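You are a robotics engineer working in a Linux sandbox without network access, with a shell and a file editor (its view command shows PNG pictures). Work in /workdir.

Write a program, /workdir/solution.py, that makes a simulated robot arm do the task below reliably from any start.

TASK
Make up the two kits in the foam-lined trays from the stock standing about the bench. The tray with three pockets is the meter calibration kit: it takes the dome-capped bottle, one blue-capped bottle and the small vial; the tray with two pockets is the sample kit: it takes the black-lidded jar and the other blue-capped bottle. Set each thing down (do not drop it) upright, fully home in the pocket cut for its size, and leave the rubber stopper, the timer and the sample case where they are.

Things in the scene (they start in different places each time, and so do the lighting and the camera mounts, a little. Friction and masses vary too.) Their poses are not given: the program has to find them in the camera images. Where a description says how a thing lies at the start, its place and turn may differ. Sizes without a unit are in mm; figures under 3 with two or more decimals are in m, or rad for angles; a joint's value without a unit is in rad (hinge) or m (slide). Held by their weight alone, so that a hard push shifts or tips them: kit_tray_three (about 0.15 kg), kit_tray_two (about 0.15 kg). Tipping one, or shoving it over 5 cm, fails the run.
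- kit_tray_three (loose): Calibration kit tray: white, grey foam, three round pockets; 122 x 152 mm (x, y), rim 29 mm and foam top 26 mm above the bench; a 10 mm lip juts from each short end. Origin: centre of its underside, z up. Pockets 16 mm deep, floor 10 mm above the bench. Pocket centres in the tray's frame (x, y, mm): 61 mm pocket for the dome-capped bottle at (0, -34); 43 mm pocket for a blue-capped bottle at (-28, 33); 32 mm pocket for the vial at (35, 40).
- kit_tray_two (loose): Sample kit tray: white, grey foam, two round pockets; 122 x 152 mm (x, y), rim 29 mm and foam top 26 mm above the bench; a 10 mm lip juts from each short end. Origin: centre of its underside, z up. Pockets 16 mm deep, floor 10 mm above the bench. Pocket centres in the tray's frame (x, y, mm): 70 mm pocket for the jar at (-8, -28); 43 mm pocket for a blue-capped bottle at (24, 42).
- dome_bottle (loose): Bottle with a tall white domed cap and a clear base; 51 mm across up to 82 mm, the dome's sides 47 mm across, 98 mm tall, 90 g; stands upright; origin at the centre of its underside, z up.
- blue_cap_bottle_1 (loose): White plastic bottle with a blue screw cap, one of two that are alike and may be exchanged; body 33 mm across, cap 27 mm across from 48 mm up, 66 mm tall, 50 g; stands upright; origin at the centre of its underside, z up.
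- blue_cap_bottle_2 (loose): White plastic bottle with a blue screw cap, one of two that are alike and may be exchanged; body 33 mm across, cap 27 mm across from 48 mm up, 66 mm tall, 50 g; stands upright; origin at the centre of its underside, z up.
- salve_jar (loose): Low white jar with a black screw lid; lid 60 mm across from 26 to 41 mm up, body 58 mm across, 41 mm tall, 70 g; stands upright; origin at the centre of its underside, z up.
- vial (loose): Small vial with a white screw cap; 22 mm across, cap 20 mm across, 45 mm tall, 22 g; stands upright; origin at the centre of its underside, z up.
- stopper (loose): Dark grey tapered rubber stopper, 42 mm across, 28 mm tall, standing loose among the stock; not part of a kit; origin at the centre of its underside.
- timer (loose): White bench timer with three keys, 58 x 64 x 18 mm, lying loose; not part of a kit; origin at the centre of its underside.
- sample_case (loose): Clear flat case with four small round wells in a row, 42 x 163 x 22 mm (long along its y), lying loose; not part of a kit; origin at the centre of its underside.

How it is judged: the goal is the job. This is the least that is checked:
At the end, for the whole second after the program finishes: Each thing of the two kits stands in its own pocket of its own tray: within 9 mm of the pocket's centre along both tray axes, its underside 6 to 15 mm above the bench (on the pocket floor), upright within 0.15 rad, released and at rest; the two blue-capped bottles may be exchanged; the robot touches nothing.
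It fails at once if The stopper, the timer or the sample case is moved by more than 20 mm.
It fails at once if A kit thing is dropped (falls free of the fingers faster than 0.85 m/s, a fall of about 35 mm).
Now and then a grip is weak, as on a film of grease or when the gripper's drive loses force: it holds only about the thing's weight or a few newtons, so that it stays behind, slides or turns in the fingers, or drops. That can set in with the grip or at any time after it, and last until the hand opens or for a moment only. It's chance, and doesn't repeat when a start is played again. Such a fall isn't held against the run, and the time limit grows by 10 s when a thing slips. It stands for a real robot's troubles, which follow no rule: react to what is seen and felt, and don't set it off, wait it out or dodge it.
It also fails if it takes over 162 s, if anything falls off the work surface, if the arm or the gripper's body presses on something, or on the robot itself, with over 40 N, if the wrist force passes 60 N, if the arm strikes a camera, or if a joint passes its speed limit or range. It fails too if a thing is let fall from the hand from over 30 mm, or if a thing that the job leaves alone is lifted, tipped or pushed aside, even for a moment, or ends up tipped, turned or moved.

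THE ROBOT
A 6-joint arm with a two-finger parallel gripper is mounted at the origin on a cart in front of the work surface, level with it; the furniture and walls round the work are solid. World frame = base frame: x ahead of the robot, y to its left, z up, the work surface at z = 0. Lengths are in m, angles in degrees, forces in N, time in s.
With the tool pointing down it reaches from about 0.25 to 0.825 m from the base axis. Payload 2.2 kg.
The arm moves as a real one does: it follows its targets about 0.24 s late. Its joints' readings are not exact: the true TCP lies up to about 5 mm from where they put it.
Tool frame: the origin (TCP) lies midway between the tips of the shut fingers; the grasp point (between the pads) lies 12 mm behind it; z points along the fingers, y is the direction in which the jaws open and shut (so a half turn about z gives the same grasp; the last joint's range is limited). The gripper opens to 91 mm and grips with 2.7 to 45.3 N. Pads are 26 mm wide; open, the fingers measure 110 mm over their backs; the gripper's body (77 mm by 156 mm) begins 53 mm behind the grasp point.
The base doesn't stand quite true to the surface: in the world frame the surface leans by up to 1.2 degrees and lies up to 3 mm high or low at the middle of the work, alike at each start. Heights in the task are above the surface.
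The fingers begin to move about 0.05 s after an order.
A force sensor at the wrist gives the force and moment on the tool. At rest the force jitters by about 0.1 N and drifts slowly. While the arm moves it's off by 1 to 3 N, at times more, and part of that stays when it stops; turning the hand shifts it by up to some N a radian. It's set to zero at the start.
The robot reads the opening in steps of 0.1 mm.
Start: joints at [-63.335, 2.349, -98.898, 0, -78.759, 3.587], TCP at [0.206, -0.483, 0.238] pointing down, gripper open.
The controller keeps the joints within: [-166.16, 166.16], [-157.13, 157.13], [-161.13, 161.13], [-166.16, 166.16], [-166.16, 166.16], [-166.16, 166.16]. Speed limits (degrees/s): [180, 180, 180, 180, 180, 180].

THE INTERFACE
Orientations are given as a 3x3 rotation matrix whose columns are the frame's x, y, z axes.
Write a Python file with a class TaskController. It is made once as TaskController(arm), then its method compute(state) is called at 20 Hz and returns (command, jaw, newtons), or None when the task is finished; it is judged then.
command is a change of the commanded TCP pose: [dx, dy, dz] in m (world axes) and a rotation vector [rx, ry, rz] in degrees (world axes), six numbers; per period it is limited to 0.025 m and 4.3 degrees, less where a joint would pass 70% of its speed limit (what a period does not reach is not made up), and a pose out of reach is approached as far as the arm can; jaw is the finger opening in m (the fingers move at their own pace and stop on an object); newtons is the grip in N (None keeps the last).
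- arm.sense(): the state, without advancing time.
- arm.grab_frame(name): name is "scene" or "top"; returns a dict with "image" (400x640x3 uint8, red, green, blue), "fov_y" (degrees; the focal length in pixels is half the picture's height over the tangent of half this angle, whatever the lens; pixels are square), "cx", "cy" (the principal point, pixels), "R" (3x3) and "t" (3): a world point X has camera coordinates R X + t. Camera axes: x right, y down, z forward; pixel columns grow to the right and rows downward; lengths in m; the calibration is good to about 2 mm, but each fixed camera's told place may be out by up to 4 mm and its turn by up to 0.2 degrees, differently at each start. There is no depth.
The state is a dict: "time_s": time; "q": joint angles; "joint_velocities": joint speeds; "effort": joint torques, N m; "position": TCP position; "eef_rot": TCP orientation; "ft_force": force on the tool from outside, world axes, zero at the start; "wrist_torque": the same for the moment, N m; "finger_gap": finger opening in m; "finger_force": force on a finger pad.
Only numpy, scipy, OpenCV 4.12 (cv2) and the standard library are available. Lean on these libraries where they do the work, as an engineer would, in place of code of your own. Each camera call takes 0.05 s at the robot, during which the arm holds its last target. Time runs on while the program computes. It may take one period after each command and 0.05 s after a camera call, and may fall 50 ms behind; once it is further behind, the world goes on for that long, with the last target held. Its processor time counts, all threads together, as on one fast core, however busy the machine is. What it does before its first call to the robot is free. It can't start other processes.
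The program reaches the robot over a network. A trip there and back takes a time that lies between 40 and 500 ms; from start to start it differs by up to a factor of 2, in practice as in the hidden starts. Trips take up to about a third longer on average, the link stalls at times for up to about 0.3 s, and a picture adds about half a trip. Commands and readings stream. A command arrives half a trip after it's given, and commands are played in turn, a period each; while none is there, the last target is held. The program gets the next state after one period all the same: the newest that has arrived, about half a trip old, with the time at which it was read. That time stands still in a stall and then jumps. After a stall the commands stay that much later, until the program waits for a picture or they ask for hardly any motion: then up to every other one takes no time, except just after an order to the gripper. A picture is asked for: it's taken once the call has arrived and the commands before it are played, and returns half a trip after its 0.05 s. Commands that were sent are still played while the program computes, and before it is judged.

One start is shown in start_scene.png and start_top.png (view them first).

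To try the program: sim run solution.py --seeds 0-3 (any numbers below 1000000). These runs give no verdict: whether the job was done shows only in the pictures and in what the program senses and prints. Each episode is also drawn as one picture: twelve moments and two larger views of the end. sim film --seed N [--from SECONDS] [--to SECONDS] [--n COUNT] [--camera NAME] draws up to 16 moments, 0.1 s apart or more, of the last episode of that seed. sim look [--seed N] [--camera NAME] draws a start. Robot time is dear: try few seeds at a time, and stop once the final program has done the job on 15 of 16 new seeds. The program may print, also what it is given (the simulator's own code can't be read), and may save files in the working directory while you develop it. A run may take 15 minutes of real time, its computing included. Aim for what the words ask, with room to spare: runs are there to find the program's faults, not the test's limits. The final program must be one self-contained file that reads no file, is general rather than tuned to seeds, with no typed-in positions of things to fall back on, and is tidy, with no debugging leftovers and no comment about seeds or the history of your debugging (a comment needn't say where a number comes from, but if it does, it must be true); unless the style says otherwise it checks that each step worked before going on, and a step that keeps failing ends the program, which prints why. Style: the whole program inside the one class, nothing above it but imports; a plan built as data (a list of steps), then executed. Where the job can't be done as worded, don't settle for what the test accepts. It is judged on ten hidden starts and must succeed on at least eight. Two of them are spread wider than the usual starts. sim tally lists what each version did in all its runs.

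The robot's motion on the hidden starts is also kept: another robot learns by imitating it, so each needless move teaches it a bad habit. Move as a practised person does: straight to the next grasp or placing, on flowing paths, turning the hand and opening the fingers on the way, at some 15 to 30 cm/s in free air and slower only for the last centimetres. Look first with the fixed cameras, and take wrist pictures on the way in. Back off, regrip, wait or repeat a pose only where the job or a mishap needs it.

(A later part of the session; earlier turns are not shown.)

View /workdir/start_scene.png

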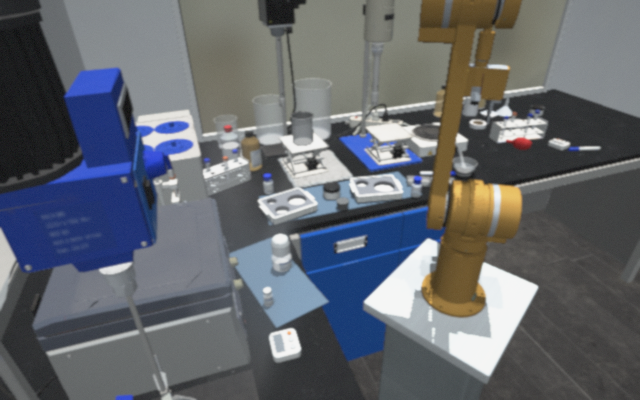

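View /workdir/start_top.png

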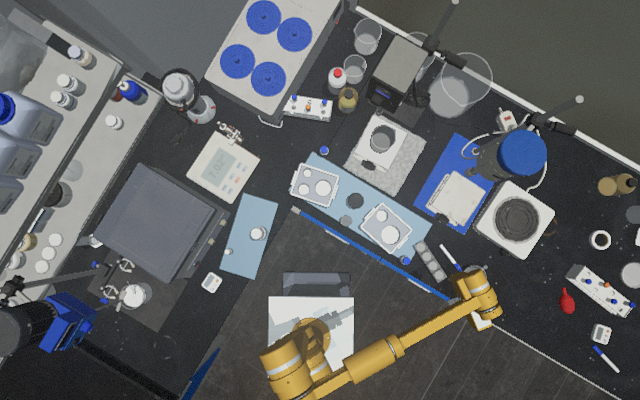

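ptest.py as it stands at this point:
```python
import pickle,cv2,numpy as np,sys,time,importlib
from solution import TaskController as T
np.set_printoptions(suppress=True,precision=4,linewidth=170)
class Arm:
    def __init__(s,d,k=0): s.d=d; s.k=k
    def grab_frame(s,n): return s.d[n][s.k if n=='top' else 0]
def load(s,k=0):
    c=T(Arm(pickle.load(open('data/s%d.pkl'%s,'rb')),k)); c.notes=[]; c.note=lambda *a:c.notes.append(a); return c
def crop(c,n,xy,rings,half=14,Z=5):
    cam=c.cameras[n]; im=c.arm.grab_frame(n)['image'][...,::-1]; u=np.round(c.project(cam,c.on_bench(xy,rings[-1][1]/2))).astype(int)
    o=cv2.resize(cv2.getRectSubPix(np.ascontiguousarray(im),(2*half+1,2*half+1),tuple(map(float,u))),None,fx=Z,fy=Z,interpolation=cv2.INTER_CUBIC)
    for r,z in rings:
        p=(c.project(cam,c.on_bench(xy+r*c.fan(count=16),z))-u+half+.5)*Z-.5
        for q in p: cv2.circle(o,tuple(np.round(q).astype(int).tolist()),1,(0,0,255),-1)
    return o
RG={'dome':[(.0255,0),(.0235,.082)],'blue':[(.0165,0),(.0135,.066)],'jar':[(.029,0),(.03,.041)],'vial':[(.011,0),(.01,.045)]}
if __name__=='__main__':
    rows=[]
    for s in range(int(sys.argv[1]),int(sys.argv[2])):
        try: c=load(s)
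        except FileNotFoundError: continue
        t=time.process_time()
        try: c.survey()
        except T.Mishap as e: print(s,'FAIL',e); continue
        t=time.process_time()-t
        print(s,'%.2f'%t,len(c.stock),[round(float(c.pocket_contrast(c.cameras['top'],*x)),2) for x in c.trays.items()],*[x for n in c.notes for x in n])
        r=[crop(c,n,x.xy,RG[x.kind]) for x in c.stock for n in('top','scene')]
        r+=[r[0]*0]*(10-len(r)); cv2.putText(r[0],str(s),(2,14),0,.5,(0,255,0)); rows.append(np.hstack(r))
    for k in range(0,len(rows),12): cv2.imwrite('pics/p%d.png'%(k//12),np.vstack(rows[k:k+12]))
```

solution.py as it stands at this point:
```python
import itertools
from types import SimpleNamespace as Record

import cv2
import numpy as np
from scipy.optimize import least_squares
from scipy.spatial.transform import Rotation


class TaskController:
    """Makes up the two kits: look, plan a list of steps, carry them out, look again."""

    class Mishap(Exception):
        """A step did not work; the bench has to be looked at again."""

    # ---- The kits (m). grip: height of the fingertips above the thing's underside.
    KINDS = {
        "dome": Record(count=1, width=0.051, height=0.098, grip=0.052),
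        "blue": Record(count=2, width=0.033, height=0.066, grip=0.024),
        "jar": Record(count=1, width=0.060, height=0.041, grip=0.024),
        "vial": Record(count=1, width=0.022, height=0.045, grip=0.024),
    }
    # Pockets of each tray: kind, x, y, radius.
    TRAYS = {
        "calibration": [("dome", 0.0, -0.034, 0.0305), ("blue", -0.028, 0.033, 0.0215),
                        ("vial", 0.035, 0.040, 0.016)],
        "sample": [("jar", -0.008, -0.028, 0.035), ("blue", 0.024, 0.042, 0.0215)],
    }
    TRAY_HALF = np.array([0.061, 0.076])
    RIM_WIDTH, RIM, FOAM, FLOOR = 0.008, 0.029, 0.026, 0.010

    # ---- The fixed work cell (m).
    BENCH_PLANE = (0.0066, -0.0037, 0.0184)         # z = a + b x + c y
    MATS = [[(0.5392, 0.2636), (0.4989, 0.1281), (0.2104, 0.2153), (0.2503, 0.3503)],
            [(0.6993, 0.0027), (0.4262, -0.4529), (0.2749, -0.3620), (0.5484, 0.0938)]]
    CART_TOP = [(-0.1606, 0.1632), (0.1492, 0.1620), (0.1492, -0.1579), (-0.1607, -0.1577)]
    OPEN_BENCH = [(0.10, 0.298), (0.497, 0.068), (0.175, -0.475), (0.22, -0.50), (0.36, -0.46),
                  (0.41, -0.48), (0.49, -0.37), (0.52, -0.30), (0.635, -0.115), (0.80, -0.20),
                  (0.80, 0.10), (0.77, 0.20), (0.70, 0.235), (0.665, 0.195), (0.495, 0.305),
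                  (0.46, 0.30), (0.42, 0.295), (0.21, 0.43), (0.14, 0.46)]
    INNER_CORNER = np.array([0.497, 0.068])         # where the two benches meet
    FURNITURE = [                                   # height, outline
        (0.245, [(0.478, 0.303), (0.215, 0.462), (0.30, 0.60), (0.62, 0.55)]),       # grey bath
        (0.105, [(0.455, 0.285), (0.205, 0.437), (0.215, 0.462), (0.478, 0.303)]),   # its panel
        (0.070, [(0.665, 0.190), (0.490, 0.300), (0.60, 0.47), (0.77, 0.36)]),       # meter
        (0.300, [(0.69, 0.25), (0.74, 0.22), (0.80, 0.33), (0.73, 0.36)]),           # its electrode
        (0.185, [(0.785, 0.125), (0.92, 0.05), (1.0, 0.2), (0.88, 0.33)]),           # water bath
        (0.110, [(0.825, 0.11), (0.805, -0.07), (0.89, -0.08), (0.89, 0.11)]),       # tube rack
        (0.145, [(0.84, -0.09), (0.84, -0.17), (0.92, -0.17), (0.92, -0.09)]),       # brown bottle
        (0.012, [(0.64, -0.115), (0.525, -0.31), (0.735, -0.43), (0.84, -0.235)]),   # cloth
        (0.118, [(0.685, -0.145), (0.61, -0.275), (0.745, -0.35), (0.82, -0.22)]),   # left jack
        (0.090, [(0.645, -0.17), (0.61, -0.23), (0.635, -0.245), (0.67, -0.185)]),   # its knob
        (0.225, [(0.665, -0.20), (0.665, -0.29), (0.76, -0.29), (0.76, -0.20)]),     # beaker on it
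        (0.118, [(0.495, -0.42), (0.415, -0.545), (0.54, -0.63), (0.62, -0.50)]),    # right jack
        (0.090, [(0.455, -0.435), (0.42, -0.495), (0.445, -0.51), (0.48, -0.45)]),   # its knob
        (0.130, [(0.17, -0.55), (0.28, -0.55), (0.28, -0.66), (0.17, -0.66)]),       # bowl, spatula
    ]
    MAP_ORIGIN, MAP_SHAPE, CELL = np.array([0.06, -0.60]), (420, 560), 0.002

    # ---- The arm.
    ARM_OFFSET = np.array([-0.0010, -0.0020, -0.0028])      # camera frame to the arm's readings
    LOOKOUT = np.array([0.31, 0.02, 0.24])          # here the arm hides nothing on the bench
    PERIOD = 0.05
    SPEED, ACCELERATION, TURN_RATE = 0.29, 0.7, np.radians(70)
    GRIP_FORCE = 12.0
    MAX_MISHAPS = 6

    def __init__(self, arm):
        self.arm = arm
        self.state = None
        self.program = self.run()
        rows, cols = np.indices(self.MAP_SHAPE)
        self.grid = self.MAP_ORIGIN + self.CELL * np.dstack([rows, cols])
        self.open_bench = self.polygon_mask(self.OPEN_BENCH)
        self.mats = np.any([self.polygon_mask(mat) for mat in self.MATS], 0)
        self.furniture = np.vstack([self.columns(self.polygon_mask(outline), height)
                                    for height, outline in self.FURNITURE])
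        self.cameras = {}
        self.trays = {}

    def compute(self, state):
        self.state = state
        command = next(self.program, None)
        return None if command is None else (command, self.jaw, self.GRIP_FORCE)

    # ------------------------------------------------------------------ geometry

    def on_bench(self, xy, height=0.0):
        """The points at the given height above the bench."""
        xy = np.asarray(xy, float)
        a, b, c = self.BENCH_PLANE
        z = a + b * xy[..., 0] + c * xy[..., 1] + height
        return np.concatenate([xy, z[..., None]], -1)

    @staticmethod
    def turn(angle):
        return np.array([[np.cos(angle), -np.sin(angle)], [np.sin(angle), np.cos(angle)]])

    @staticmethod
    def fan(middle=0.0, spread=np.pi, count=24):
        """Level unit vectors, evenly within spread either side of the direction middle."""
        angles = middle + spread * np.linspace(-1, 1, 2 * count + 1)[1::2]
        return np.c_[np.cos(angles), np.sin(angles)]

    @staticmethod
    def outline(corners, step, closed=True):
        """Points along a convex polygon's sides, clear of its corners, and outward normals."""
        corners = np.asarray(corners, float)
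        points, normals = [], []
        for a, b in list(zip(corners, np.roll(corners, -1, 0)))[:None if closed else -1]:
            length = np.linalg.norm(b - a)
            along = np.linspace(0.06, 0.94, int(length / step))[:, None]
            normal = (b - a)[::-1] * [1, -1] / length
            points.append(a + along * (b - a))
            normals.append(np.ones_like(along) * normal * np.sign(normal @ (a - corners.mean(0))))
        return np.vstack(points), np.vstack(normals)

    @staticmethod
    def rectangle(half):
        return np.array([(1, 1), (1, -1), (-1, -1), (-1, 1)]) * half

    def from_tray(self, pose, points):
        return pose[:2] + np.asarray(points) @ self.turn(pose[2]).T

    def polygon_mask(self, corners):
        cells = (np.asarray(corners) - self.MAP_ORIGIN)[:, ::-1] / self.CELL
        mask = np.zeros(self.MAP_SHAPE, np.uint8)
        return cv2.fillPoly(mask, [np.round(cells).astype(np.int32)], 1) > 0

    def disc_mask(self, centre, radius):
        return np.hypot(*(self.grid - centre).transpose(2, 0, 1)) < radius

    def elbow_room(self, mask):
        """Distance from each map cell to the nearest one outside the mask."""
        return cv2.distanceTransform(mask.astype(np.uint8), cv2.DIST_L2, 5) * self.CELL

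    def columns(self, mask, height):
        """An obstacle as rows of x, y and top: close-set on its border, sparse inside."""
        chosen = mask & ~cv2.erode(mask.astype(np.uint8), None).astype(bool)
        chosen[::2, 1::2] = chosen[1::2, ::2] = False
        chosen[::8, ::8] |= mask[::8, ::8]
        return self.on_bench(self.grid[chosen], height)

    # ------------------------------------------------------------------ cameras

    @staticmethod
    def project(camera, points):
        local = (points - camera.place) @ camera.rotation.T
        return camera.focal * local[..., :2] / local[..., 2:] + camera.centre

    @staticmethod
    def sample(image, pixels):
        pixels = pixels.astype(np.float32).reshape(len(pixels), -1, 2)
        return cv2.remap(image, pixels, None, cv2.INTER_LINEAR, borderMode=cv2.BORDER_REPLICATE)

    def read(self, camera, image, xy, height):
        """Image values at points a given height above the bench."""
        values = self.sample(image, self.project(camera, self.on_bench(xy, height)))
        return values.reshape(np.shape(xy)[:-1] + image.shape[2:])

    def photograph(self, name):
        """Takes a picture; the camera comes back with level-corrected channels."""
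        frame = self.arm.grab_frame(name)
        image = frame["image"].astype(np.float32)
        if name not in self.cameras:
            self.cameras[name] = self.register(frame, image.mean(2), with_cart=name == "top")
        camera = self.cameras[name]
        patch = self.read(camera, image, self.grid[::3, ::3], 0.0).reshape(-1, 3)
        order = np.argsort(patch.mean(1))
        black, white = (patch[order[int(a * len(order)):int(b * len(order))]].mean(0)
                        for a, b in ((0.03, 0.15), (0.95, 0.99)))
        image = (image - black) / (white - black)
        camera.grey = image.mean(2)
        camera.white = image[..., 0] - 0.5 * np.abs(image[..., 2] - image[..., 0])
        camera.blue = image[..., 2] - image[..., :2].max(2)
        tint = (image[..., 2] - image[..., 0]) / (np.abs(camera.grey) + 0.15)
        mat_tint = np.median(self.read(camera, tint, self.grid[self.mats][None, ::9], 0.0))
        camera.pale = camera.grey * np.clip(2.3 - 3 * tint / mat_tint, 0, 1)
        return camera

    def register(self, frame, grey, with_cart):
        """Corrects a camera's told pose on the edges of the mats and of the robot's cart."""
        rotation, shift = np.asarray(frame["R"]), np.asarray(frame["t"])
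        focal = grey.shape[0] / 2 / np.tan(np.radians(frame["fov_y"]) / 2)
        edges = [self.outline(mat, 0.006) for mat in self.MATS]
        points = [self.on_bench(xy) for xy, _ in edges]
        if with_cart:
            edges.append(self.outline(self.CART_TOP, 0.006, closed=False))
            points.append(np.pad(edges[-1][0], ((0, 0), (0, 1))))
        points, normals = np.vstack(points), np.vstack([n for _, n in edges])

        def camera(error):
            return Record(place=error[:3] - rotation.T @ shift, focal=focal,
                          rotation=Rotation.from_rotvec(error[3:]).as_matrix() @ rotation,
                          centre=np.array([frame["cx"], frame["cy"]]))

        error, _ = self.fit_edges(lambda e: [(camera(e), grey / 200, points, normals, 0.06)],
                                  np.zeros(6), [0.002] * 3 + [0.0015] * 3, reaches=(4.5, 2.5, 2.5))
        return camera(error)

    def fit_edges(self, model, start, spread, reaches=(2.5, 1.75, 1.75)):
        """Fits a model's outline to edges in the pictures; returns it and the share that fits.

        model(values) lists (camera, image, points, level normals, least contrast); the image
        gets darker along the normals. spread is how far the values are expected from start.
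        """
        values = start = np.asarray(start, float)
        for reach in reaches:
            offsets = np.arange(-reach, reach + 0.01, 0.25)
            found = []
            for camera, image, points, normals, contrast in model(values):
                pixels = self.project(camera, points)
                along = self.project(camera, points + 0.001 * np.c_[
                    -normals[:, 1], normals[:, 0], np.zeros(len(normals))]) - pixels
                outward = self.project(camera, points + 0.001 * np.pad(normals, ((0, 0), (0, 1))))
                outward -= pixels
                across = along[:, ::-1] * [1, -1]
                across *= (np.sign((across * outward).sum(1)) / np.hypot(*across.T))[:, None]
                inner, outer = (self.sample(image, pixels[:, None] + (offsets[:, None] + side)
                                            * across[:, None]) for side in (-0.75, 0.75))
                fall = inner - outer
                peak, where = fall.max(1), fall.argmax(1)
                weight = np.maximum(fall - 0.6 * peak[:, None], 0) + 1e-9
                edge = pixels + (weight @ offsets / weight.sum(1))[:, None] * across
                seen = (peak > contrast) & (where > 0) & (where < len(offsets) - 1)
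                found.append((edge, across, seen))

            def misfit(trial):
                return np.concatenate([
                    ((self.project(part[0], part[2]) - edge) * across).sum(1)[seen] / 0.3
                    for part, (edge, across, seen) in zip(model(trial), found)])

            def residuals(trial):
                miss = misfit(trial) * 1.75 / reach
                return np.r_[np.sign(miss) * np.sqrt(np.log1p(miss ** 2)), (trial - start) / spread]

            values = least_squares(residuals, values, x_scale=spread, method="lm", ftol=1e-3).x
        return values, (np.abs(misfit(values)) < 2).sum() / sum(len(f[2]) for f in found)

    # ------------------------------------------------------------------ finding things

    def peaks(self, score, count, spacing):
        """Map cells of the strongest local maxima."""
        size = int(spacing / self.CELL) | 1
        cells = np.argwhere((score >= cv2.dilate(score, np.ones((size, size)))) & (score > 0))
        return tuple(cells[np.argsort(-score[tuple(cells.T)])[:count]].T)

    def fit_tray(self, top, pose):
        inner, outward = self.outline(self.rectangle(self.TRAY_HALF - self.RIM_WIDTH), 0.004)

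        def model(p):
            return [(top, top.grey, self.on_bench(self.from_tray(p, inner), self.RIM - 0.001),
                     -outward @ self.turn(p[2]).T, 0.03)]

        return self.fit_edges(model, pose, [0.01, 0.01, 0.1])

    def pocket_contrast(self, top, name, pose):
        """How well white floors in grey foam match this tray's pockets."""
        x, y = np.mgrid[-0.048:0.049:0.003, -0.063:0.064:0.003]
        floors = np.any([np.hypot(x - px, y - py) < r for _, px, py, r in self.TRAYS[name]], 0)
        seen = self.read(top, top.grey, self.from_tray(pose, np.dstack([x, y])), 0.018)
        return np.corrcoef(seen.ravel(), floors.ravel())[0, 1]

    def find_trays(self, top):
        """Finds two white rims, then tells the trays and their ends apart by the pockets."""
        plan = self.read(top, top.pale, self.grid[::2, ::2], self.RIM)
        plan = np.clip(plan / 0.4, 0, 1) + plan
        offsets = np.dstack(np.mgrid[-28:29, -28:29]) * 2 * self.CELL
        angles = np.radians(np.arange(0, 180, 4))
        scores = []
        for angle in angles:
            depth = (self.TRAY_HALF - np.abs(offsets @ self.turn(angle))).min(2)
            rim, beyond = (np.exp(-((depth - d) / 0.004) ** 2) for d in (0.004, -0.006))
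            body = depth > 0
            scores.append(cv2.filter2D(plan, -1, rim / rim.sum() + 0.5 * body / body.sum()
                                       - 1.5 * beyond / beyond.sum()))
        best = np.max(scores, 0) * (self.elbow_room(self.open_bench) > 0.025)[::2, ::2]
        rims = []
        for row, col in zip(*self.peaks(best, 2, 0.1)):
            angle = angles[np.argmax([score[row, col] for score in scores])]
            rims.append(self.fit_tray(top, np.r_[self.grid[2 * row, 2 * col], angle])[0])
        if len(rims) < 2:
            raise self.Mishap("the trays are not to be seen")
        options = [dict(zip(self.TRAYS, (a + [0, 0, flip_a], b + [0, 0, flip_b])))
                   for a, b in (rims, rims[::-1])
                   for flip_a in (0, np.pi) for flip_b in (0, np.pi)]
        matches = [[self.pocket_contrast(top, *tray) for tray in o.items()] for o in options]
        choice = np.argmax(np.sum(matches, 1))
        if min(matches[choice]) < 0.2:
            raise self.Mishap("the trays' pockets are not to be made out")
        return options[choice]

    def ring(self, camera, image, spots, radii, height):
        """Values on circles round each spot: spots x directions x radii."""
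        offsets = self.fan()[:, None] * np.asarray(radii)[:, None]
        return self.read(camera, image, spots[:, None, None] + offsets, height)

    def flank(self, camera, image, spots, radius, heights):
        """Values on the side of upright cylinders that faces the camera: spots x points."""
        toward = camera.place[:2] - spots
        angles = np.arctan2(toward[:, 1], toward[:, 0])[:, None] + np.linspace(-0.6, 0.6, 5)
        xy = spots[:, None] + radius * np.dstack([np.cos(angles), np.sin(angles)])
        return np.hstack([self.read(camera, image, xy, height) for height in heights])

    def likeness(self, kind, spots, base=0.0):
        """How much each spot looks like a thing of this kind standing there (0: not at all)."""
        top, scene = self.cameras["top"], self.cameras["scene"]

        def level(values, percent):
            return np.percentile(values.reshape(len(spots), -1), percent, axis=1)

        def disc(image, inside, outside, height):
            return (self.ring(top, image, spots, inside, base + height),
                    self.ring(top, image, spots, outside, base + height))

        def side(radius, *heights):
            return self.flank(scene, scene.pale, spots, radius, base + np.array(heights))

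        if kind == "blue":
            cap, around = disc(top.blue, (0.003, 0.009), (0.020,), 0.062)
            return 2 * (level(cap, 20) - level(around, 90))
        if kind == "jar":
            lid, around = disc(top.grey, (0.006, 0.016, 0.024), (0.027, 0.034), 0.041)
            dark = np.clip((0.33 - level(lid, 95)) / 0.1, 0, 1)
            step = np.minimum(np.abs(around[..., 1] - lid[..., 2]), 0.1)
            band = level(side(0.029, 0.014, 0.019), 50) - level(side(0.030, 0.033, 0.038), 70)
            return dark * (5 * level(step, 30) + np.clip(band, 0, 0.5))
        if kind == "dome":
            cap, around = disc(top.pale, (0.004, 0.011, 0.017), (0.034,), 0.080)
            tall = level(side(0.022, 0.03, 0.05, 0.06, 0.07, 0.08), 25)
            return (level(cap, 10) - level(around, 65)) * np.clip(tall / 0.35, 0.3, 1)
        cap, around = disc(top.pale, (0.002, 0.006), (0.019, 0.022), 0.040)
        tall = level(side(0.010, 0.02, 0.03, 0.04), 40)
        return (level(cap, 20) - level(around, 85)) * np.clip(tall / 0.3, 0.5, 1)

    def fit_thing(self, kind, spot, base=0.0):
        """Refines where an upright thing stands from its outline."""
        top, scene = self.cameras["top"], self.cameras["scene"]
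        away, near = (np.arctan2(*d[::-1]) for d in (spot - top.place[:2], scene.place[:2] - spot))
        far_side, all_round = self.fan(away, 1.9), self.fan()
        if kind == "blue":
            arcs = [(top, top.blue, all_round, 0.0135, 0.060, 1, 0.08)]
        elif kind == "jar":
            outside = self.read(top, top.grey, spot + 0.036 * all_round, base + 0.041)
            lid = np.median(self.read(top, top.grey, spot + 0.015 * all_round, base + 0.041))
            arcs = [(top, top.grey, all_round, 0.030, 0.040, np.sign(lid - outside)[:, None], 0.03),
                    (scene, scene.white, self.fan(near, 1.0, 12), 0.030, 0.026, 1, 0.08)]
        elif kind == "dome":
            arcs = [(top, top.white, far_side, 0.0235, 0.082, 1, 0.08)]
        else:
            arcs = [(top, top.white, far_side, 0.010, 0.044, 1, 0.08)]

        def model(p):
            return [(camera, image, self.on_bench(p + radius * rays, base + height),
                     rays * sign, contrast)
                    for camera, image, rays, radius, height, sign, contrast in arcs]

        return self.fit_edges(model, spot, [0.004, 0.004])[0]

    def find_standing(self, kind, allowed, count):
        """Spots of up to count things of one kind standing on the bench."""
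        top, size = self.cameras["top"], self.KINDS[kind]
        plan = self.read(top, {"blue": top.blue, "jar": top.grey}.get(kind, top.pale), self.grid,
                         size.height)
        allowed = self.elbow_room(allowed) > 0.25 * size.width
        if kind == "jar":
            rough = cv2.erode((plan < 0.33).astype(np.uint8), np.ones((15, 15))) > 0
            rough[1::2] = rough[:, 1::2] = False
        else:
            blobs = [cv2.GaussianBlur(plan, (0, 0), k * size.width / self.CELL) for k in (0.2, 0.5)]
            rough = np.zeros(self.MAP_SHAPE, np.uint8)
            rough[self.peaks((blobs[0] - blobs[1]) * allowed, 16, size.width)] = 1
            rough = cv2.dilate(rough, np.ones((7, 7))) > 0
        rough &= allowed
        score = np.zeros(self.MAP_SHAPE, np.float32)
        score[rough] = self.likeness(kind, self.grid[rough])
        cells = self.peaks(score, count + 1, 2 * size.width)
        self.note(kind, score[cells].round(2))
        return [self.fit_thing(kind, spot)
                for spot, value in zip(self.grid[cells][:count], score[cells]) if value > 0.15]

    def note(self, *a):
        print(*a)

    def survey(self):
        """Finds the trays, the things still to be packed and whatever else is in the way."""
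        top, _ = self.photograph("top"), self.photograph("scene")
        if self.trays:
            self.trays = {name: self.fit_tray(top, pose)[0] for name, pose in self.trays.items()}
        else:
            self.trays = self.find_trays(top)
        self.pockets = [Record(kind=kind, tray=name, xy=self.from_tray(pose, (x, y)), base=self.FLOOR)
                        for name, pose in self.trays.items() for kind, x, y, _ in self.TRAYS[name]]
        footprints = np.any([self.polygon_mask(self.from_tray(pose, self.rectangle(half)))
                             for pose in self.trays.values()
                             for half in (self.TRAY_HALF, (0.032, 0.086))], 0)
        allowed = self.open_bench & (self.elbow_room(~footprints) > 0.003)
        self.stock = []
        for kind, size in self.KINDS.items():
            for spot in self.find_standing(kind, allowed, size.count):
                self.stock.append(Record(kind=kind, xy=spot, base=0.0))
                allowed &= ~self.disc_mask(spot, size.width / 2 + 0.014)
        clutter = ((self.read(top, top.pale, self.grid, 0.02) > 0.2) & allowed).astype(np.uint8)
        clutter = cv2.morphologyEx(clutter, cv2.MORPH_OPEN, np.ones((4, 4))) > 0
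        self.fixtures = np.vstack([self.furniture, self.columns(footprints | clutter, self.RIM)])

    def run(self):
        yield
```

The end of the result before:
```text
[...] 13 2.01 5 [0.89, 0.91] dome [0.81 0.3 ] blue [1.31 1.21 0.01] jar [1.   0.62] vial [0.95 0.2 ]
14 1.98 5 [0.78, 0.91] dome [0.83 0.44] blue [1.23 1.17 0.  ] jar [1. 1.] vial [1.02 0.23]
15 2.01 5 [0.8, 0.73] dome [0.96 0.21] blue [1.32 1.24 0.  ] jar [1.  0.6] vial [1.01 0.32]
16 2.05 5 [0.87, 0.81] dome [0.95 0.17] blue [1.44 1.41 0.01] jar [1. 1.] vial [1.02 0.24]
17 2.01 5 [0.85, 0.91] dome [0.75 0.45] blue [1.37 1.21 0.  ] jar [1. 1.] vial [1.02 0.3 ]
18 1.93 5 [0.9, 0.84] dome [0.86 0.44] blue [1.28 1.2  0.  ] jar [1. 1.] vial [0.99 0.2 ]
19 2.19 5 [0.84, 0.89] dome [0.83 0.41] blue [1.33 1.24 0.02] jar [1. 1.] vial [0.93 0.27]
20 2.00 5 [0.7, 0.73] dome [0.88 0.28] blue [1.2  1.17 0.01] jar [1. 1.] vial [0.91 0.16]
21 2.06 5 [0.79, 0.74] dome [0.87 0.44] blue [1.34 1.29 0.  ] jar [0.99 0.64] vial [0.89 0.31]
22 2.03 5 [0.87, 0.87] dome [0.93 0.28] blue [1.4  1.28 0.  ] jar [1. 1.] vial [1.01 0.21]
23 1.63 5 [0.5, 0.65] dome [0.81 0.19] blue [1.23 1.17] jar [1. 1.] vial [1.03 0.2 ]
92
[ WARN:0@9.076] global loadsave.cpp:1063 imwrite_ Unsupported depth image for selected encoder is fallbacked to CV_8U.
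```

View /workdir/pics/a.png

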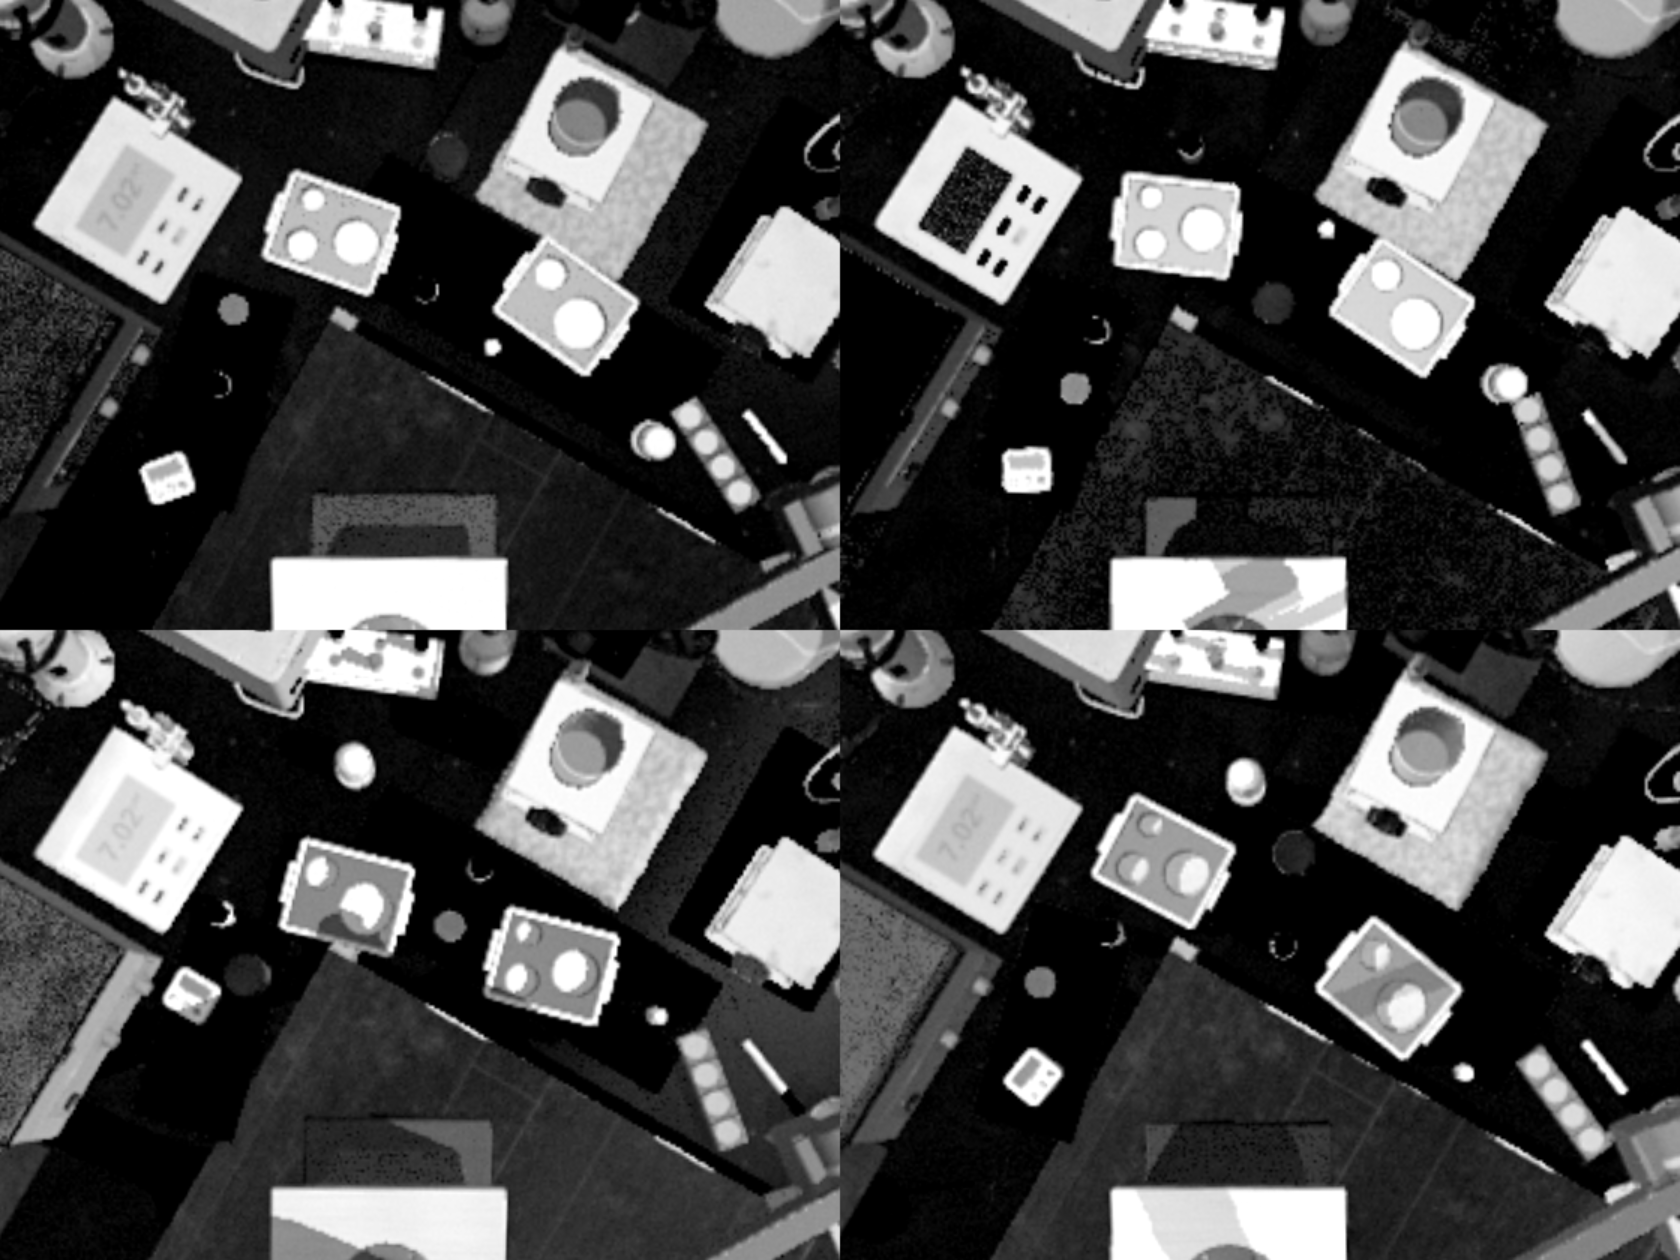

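```bash
cd /workdir; cat > t2.py <<'E'
from ptest import *
import cProfile,pstats
c=load(0); pr=cProfile.Profile(); pr.runcall(c.survey); pstats.Stats(pr).sort_stats('cumtime').print_stats(18)
for s in (0,3,8,23):
    c=load(s); c.survey(); t=c.cameras['top']
    for n,p in c.trays.items():
        print(s,n,p,[ (lambda r:((r[0]-p)*[1000,1000,57],round(r[1],2)))(c.fit_tray(t,p+d)) for d in ([0,0,0],[.004,0,.03],[0,-.004,-.03])])
E
OMP_NUM_THREADS=1 python3 t2.py
```

```text
         52471 function calls (52331 primitive calls) in 2.136 seconds

   Ordered by: cumulative time
   List reduced from 315 to 18 due to restriction <18>

   ncalls  tottime  percall  cumtime  percall filename:lineno(function)
        1    0.001    0.001    2.136    2.136 /workdir/solution.py:385(survey)
        1    0.013    0.013    1.445    1.445 /workdir/solution.py:264(find_trays)
       45    1.339    0.030    1.339    0.030 {filter2D}
        4    0.009    0.002    0.418    0.104 /workdir/solution.py:360(find_standing)
       48    0.007    0.000    0.296    0.006 /workdir/solution.py:156(read)
      561    0.231    0.000    0.231    0.000 /workdir/solution.py:146(project)
        2    0.027    0.013    0.203    0.101 /workdir/solution.py:161(photograph)
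        9    0.007    0.001    0.195    0.022 /workdir/solution.py:201(fit_edges)
        4    0.001    0.000    0.187    0.047 /workdir/solution.py:305(likeness)
        4    0.000    0.000    0.146    0.037 /workdir/solution.py:312(disc)
        8    0.014    0.002    0.146    0.018 /workdir/solution.py:293(ring)
     1523    0.094    0.000    0.094    0.000 {method 'reduce' of 'numpy.ufunc' objects}
        2    0.000    0.000    0.093    0.047 /workdir/solution.py:181(register)


0 calibration [0.587  0.0761 5.7407] [(array([-0.0053, -0.0059,  0.014 ]), np.float64(0.5)), (array([ 2.849 , -1.6941,  0.2245]), np.float64(0.5)), (array([-0.3684, -3.9371, -0.7844]), np.float64(0.53))]
0 sample [ 0.3948 -0.2763  5.8824] [(array([-0.001 ,  0.0164,  0.0407]), np.float64(0.5)), (array([ 3.0271, -1.2241,  0.1253]), np.float64(0.5)), (array([ 1.6919, -0.0985, -1.748 ]), np.float64(0.53))]
3 calibration [ 0.4426 -0.2277  6.0559] [(array([-0.0057,  0.1596, -0.0164]), np.float64(0.51)), (array([0.0253, 0.0258, 0.0313]), np.float64(0.51)), (array([-0.0209, -0.0273, -0.0765]), np.float64(0.5))]
3 sample [0.557  0.1259 5.5728] [(array([-0.0087, -0.0062, -0.0129]), np.float64(0.52)), (array([0.0078, 0.001 , 0.0038]), np.float64(0.52)), (array([-2.7337, -3.1717, -0.1246]), np.float64(0.49))]
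8 calibration [0.6    0.0718 6.1699] [(array([-0.0029, -0.0005,  0.0516]), np.float64(0.52)), (array([0.1167, 0.124 , 0.1462]), np.float64(0.52)), (array([-0.4584, -4.0217,  0.2942]), np.float64(0.52))]
8 sample [ 0.4867 -0.232   5.6878] [(array([2.7384, 4.2033, 0.169 ]), np.float64(0.53)), (array([6.1602, 1.8786, 0.1468]), np.float64(0.52)), (array([ 0.0548,  0.0358, -0.0713]), np.float64(0.5))]
23 calibration [0.5927 0.0893 5.7969] [(array([ 0.002 , -0.0022,  0.0045]), np.float64(0.5)), (array([-1.6346, -0.1653,  1.7062]), np.float64(0.52)), (array([-1.7851, -3.3691,  0.0525]), np.float64(0.5))]
23 sample [ 0.4181 -0.2128  5.6   ] [(array([ 0.0076, -0.012 ,  0.0049]), np.float64(0.5)), (array([5.2554, 0.6243, 0.2205]), np.float64(0.5)), (array([ 2.3544, -0.043 , -2.222 ]), np.float64(0.48))]
```

```bash
cd /workdir; cat > t3.py <<'E'
from ptest import *
R={k:[] for k in('in','pocket','dome','domeS','blue','jar','jarS','vial','vialS','blueS')}
for s in range(24):
    c=load(s); c.survey(); t=c.cameras['top']; sc=c.cameras['scene']
    for n,p in c.trays.items():
        def model(p):
            i,o=c.outline(c.rectangle(np.array([.053,.068])),.004); i=i+o*np.where(abs(o[:,:1])>.5,p[3],p[4])
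            return [(t,t.grey,c.on_bench(c.from_tray(p,i),.028),-o@c.turn(p[2]).T,.03)]
        v,q=c.fit_edges(model,np.r_[p,0,0],[.01,.01,.1,.005,.005],(3,2.5,2,2)); R['in'].append([v[3]*1e3,v[4]*1e3,q])
        def model(p):
            out=[]
            for _,x,y,r in c.TRAYS[n]:
                cen=c.from_tray(p,(x,y)); f=c.fan(); z=np.where(f@(cen-t.place[:2])>0,.010,.026)
                out.append((t,t.grey,c.on_bench(cen+f*(r+p[3]),z),f,.05))
            return out
        w,q=c.fit_edges(model,np.r_[v[:3],0],[.01,.01,.1,.005]); R['pocket'].append([*(w-v[:4])[:3]*[1e3,1e3,57],w[3]*1e3,q])
    for th in c.stock:
        k=th.kind; sp=th.xy; away=np.arctan2(*(sp-t.place[:2])[::-1]); near=np.arctan2(*(sc.place[:2]-sp)[::-1]); u=np.array([np.cos(near),np.sin(near)]); lat=u[::-1]*[-1,1]; aw=np.array([np.cos(away),np.sin(away)])
        im,rays,r,z,sg={'blue':(t.blue,c.fan(),.0135,.06,1),'jar':(t.grey,c.fan(),.029,.04,-1),'dome':(t.white,c.fan(away,1.9),.0225,.082,1),'vial':(t.white,c.fan(away,1.9),.01,.044,1)}[k]
        v,q=c.fit_edges(lambda p:[(t,im,c.on_bench(p[:2]+p[2]*rays,z),rays*sg,.06)],np.r_[sp,r],[.005,.005,.003])
        R[k].append([v[2]*1e3,q])
        # scene: lateral offset and height of an arc, with the top fit held
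        xy=v[:2]
        if k=='jar':
            f=c.fan(near,1.2,14); w,q=c.fit_edges(lambda p:[(sc,sc.white,c.on_bench(xy+p[0]*lat+.029*f,p[1]),-f,.08)],[0,.025],[.005,.005])
        elif k=='blue':
            f=c.fan(); w,q=c.fit_edges(lambda p:[(sc,sc.blue,c.on_bench(xy+p[0]*lat+.0135*f,p[1]+.008*np.where(f@u>0,-1,1)),f,.08)],[0,.057],[.005,.005])
        else:
            f=c.fan(near+np.pi,1.5,14); w,q=c.fit_edges(lambda p:[(sc,sc.white,c.on_bench(xy+p[0]*lat+r*f,p[1]),f,.08)],[0,z+.002],[.005,.005])
        R[k+'S'].append([w[0]*1e3,w[1]*1e3,q])
for k,v in R.items():
    v=np.array(v); print(k,'median',np.median(v,0),'mad',1.48*np.median(abs(v-np.median(v,0)),0),'max',abs(v-np.median(v,0)).max(0))
print(np.array(R['jar']).T); print(np.array(R['jarS']).T.round(1)); print(np.array(R['dome']).T.round(1))
E
OMP_NUM_THREADS=1 python3 t3.py
```

```text
in median [2.229  2.3099 1.    ] mad [0.1196 0.2243 0.    ] max [0.5918 2.6873 0.1583]
pocket median [-0.3266  0.2543 -0.046  -1.1998  1.    ] mad [0.9399 0.8288 0.1973 0.3964 0.    ] max [1.9707 3.9275 0.4202 1.2674 0.375 ]
dome median [20.7978  0.9792] mad [1.1765 0.0308] max [4.5611 0.2292]
domeS median [ 0.0858 90.9114  0.7143] mad [1.6601 1.8294 0.2114] max [7.8841 7.1682 0.6429]
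blue median [13.1808  1.    ] mad [0.5056 0.    ] max [1.04   0.0833]
jar median [30.1916  0.7708] mad [0.7565 0.2158] max [1.7533 0.6875]
jarS median [-2.4261 27.2054  1.    ] mad [1.7115 2.7126 0.    ] max [4.8557 7.4839 0.0714]
vial median [10.0571  1.    ] mad [0.6686 0.    ] max [3.1188 0.4167]
vialS median [-0.3934 44.3705  1.    ] mad [0.9148 1.7714 0.    ] max [4.2902 4.7876 0.5   ]
blueS median [ 0.2389 57.3479  0.8333] mad [1.0174 0.821  0.2158] max [3.6417 2.1802 0.3333]
[[30.9863 30.4816 29.5392 30.4772 29.6444 28.4383 31.873  29.7374 29.7165 31.0531 30.4507 29.5859 30.2157 30.0392 30.4495 28.461  30.3478 31.7895 31.3143 30.1932
  30.19   29.5057 29.8231 29.0055]
 [ 0.7083  0.7917  0.75    0.1667  0.5833  0.0833  0.3333  0.6667  0.9583  0.9583  0.9583  1.      1.      0.75    0.7917  0.375   0.9583  0.75    0.8333  0.7917
   0.875   0.6667  0.6667  1.    ]]
[[-4.  -3.1 -2.3 -6.3 -4.  -7.3 -6.8 -1.9 -1.5 -3.3  0.8 -2.4 -2.1 -1.   1.7 -2.6 -2.6 -5.5 -2.5  0.5 -0.3 -2.8 -0.5 -2.3]
 [27.1 29.6 25.6 29.  19.7 27.4 32.1 25.3 26.7 29.4 27.8 28.  24.  28.3 24.3 32.8 26.5 27.8 23.  29.5 26.3 24.4 25.3 28.8]
 [ 1.   1.   1.   1.   1.   1.   0.9  1.   1.   1.   1.   0.9  1.   1.   1.   1.   1.   1.   1.   1.   1.   1.   1.   1. ]]
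[[24.1 21.1 23.3 18.7 20.2 20.6 20.8 20.2 20.  22.1 21.8 21.4 19.6 20.8 22.4 20.1 20.4 19.8 20.1 20.8 25.4 21.8 20.  23.9]
 [ 1.   1.   1.   1.   1.   1.   1.   1.   1.   1.   0.9  0.9  1.   0.9  0.9  1.   1.   1.   1.   1.   0.8  0.9  0.8  1. ]]
```

```bash
cd /workdir; python3 - <<'E'
s=open('solution.py').read()
s=s.replace("RIM_WIDTH, RIM, FOAM, FLOOR = 0.008,","RIM_WIDTH, RIM, FOAM, FLOOR = 0.0057,")
a=s.index("        camera.white = "); b=s.index("        return camera\n\n    def register")
s=s[:a]+'''        camera.blue = image[..., 2] - image[..., :2].max(2)
        tint = image[..., 2] - image[..., 0]
        mat_grey, mat_tint = (np.median(self.read(camera, channel, self.grid[self.mats][None], 0.0))
                              for channel in (camera.grey, tint))
        # Brightness less the mats' share of it: the mats and their shadows go black.
        camera.pale = camera.grey - np.maximum(tint, 0) * mat_grey / mat_tint
'''+s[b:]
a=s.index("    def fit_thing"); b=s.index("    def find_standing")
s=s[:a]+'''    def silhouette(self, camera, spot, rings, base):
        """For each level direction, the point of the rings that is outermost in the picture."""
        rays = self.fan(count=32)
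        points = np.array([self.on_bench(spot + radius * rays, base + height)
                           for radius, height in rings])
        pixels = self.project(camera, points)
        outward = pixels[0] - pixels[0].mean(0)
        return points[(pixels * outward).sum(2).argmax(0), np.arange(len(rays))], rays

    def fit_thing(self, kind, spot, base=0.0):
        """Refines where an upright thing stands from its outline."""
        top, scene = self.cameras["top"], self.cameras["scene"]
        points, rays = self.silhouette(top, spot, self.KINDS[kind].rings, base)
        if kind == "blue":
            parts = [(top, top.blue, points, rays, 0.08)]
        elif kind == "jar":
            lid, around = (self.read(top, top.grey, spot + r * rays, base + 0.04)
                           for r in (0.015, 0.036))
            on_mat = around > np.median(lid) + 0.05
            front = self.fan(np.arctan2(*(scene.place[:2] - spot)[::-1]), 1.2, 16)
            parts = [(top, top.grey, points, np.where(on_mat[:, None], -rays, rays), 0.025),
                     (scene, scene.grey, self.on_bench(spot + 0.030 * front, base + 0.026),
                      -front, 0.08)]
        else:
            parts = [(top, np.minimum(top.pale, 0.55), points, rays, 0.1)]

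        def model(shift):
            return [(camera, image, outline + np.r_[shift, 0], normals, contrast)
                    for camera, image, outline, normals, contrast in parts]

        return spot + self.fit_edges(model, np.zeros(2), [0.004, 0.004])[0]

'''+s[b:]
s=s.replace("grip=0.052)","grip=0.052,\n                       rings=[(0.0255, 0.0), (0.0255, 0.04), (0.0235, 0.082)])")
s=s.replace("height=0.066, grip=0.024)","height=0.066, grip=0.024,\n                       rings=[(0.0132, 0.050), (0.0132, 0.066)])")
s=s.replace("height=0.041, grip=0.024)","height=0.041, grip=0.024,\n                      rings=[(0.030, 0.027), (0.030, 0.040)])")
s=s.replace("height=0.045, grip=0.024)","height=0.045, grip=0.024,\n                       rings=[(0.011, 0.0), (0.011, 0.03), (0.0105, 0.045)])")
s=s.replace("[seen] / 0.3","[seen] / 0.45").replace("(np.abs(misfit(values)) < 2)","(np.abs(misfit(values)) < 1.5)")
a=s.index("        plan = np.clip(plan / 0.4"); b=s.index("        best = np.max(scores")
s=s[:a]+'''        plan = np.clip(plan / 0.4, 0, 1) + np.maximum(plan, 0)
        angles, kernels = self.tray_templates
        spectrum = cv2.dft(plan)
        scores = [cv2.idft(cv2.mulSpectrums(spectrum, kernel, 0, conjB=True)) for kernel in kernels]
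'''+s[b:]
s=s.replace('''    def find_trays(self''','''    def make_tray_templates(self):
        """Spectra of a pale rectangle with a bright rim, at each angle, on every other map cell."""
        rows, cols = (np.fft.fftfreq(n // 2) * n * self.CELL for n in self.MAP_SHAPE)
        offsets = np.dstack(np.meshgrid(rows, cols, indexing="ij"))
        angles, kernels = np.radians(np.arange(0, 180, 3)), []
        for angle in angles:
            depth = (self.TRAY_HALF - np.abs(offsets @ self.turn(angle))).min(2)
            rim, beyond = (np.exp(-((depth - d) / 0.004) ** 2) for d in (0.003, -0.006))
            body = depth > 0
            kernel = rim / rim.sum() + 0.5 * body / body.sum() - 1.5 * beyond / beyond.sum()
            kernels.append(cv2.dft(kernel.astype(np.float32)))
        return angles, kernels

    def find_trays(self''')
s=s.replace("        self.cameras = {}\n","        self.tray_templates = self.make_tray_templates()\n        self.cameras = {}\n")
s=s.replace("return dark * (5 * level(step, 30) + np.clip(band, 0, 0.5))","return dark * (5 * level(step, 30) + step.mean(1) + 0.5 * np.tanh(2 * band))")
s=s.replace("step = np.minimum(np.abs(around[..., 1] - lid[..., 2]), 0.1)","step = 0.1 * np.tanh(10 * np.abs(around - lid[..., 2:]))")
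s=s.replace("(0.027, 0.034), 0.041)","(0.035,), 0.041)").replace("step.mean(1)","step.mean((1, 2))")
s=s.replace("image = (image - black) / (white - black)","image = ((image - black) / (white - black)).astype(np.float32)")
open('solution.py','w').write(s)
s=open('ptest.py').read()
s=s.replace("half=14,Z=5","half=19,Z=4").replace("(.0235,.082)]","(.0235,.082)]").replace("(.03,.041)]","(.03,.026),(.03,.041)]")
open('ptest.py','w').write(s)
E
OMP_NUM_THREADS=1 python3 ptest.py 0 24; python3 - <<'E'
from ptest import *
for kind in ('dome','jar'):
    r=[]
    for s in range(24):
        c=load(s); c.survey(); x=[t for t in c.stock if t.kind==kind][0]
        r.append(np.hstack([crop(c,'top',x.xy,RG[kind],13,9),crop(c,'scene',x.xy,RG[kind],40//2 if 0 else 13,9)]))
    cv2.imwrite('pics/%s.png'%kind,np.vstack([np.hstack(r[i:i+4]) for i in range(0,24,4)]))
E
```

View /workdir/pics/dome.png

View /workdir/pics/jar.png

```text
Traceback (most recent call last):
  File "/workdir/ptest.py", line 23, in <module>
    try: c.survey()
         ~~~~~~~~^^
  File "/workdir/solution.py", line 408, in survey
    top, _ = self.photograph("top"), self.photograph("scene")
             ~~~~~~~~~~~~~~~^^^^^^^
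  File "/workdir/solution.py", line 181, in photograph
    mat_grey, mat_tint = (np.median(self.read(camera, channel, self.grid[self.mats][None], 0.0))
    ^^^^^^^^^^^^^^^^^^
  File "/workdir/solution.py", line 181, in <genexpr>
    mat_grey, mat_tint = (np.median(self.read(camera, channel, self.grid[self.mats][None], 0.0))
                                    ~~~~~~~~~^^^^^^^^^^^^^^^^^^^^^^^^^^^^^^^^^^^^^^^^^^^^^^^^^^
  File "/workdir/solution.py", line 163, in read
    values = self.sample(image, self.project(camera, self.on_bench(xy, height)))
  File "/workdir/solution.py", line 159, in sample
    return cv2.remap(image, pixels, None, cv2.INTER_LINEAR, borderMode=cv2.BORDER_REPLICATE)
           ~~~~~~~~~^^^^^^^^^^^^^^^^^^^^^^^^^^^^^^^^^^^^^^^^^^^^^^^^^^^^^^^^^^^^^^^^^^^^^^^^
cv2.error: OpenCV(4.12.0) /io/opencv/modules/imgproc/src/imgwarp.cpp:1713: error: (-215:Assertion failed) dst.cols < SHRT_MAX && dst.rows < SHRT_MAX && src.cols < SHRT_MAX && src.rows < SHRT_MAX in function 'remap'

Traceback (most recent call last):
  File "<stdin>", line 5, in <module>
  File "/workdir/solution.py", line 408, in survey
    top, _ = self.photograph("top"), self.photograph("scene")
             ~~~~~~~~~~~~~~~^^^^^^^
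  File "/workdir/solution.py", line 181, in photograph
    mat_grey, mat_tint = (np.median(self.read(camera, channel, self.grid[self.mats][None], 0.0))
    ^^^^^^^^^^^^^^^^^^
  File "/workdir/solution.py", line 181, in <genexpr>
    mat_grey, mat_tint = (np.median(self.read(camera, channel, self.grid[self.mats][None], 0.0))
                                    ~~~~~~~~~^^^^^^^^^^^^^^^^^^^^^^^^^^^^^^^^^^^^^^^^^^^^^^^^^^
  File "/workdir/solution.py", line 163, in read
    values = self.sample(image, self.project(camera, self.on_bench(xy, height)))
  File "/workdir/solution.py", line 159, in sample
    return cv2.remap(image, pixels, None, cv2.INTER_LINEAR, borderMode=cv2.BORDER_REPLICATE)
           ~~~~~~~~~^^^^^^^^^^^^^^^^^^^^^^^^^^^^^^^^^^^^^^^^^^^^^^^^^^^^^^^^^^^^^^^^^^^^^^^^
cv2.error: OpenCV(4.12.0) /io/opencv/modules/imgproc/src/imgwarp.cpp:1713: error: (-215:Assertion failed) dst.cols < SHRT_MAX && dst.rows < SHRT_MAX && src.cols < SHRT_MAX && src.rows < SHRT_MAX in function 'remap'
```

```text
The path /workdir/pics/dome.png does not exist. Please provide a valid path.
```

```text
The path /workdir/pics/jar.png does not exist. Please provide a valid path.
```

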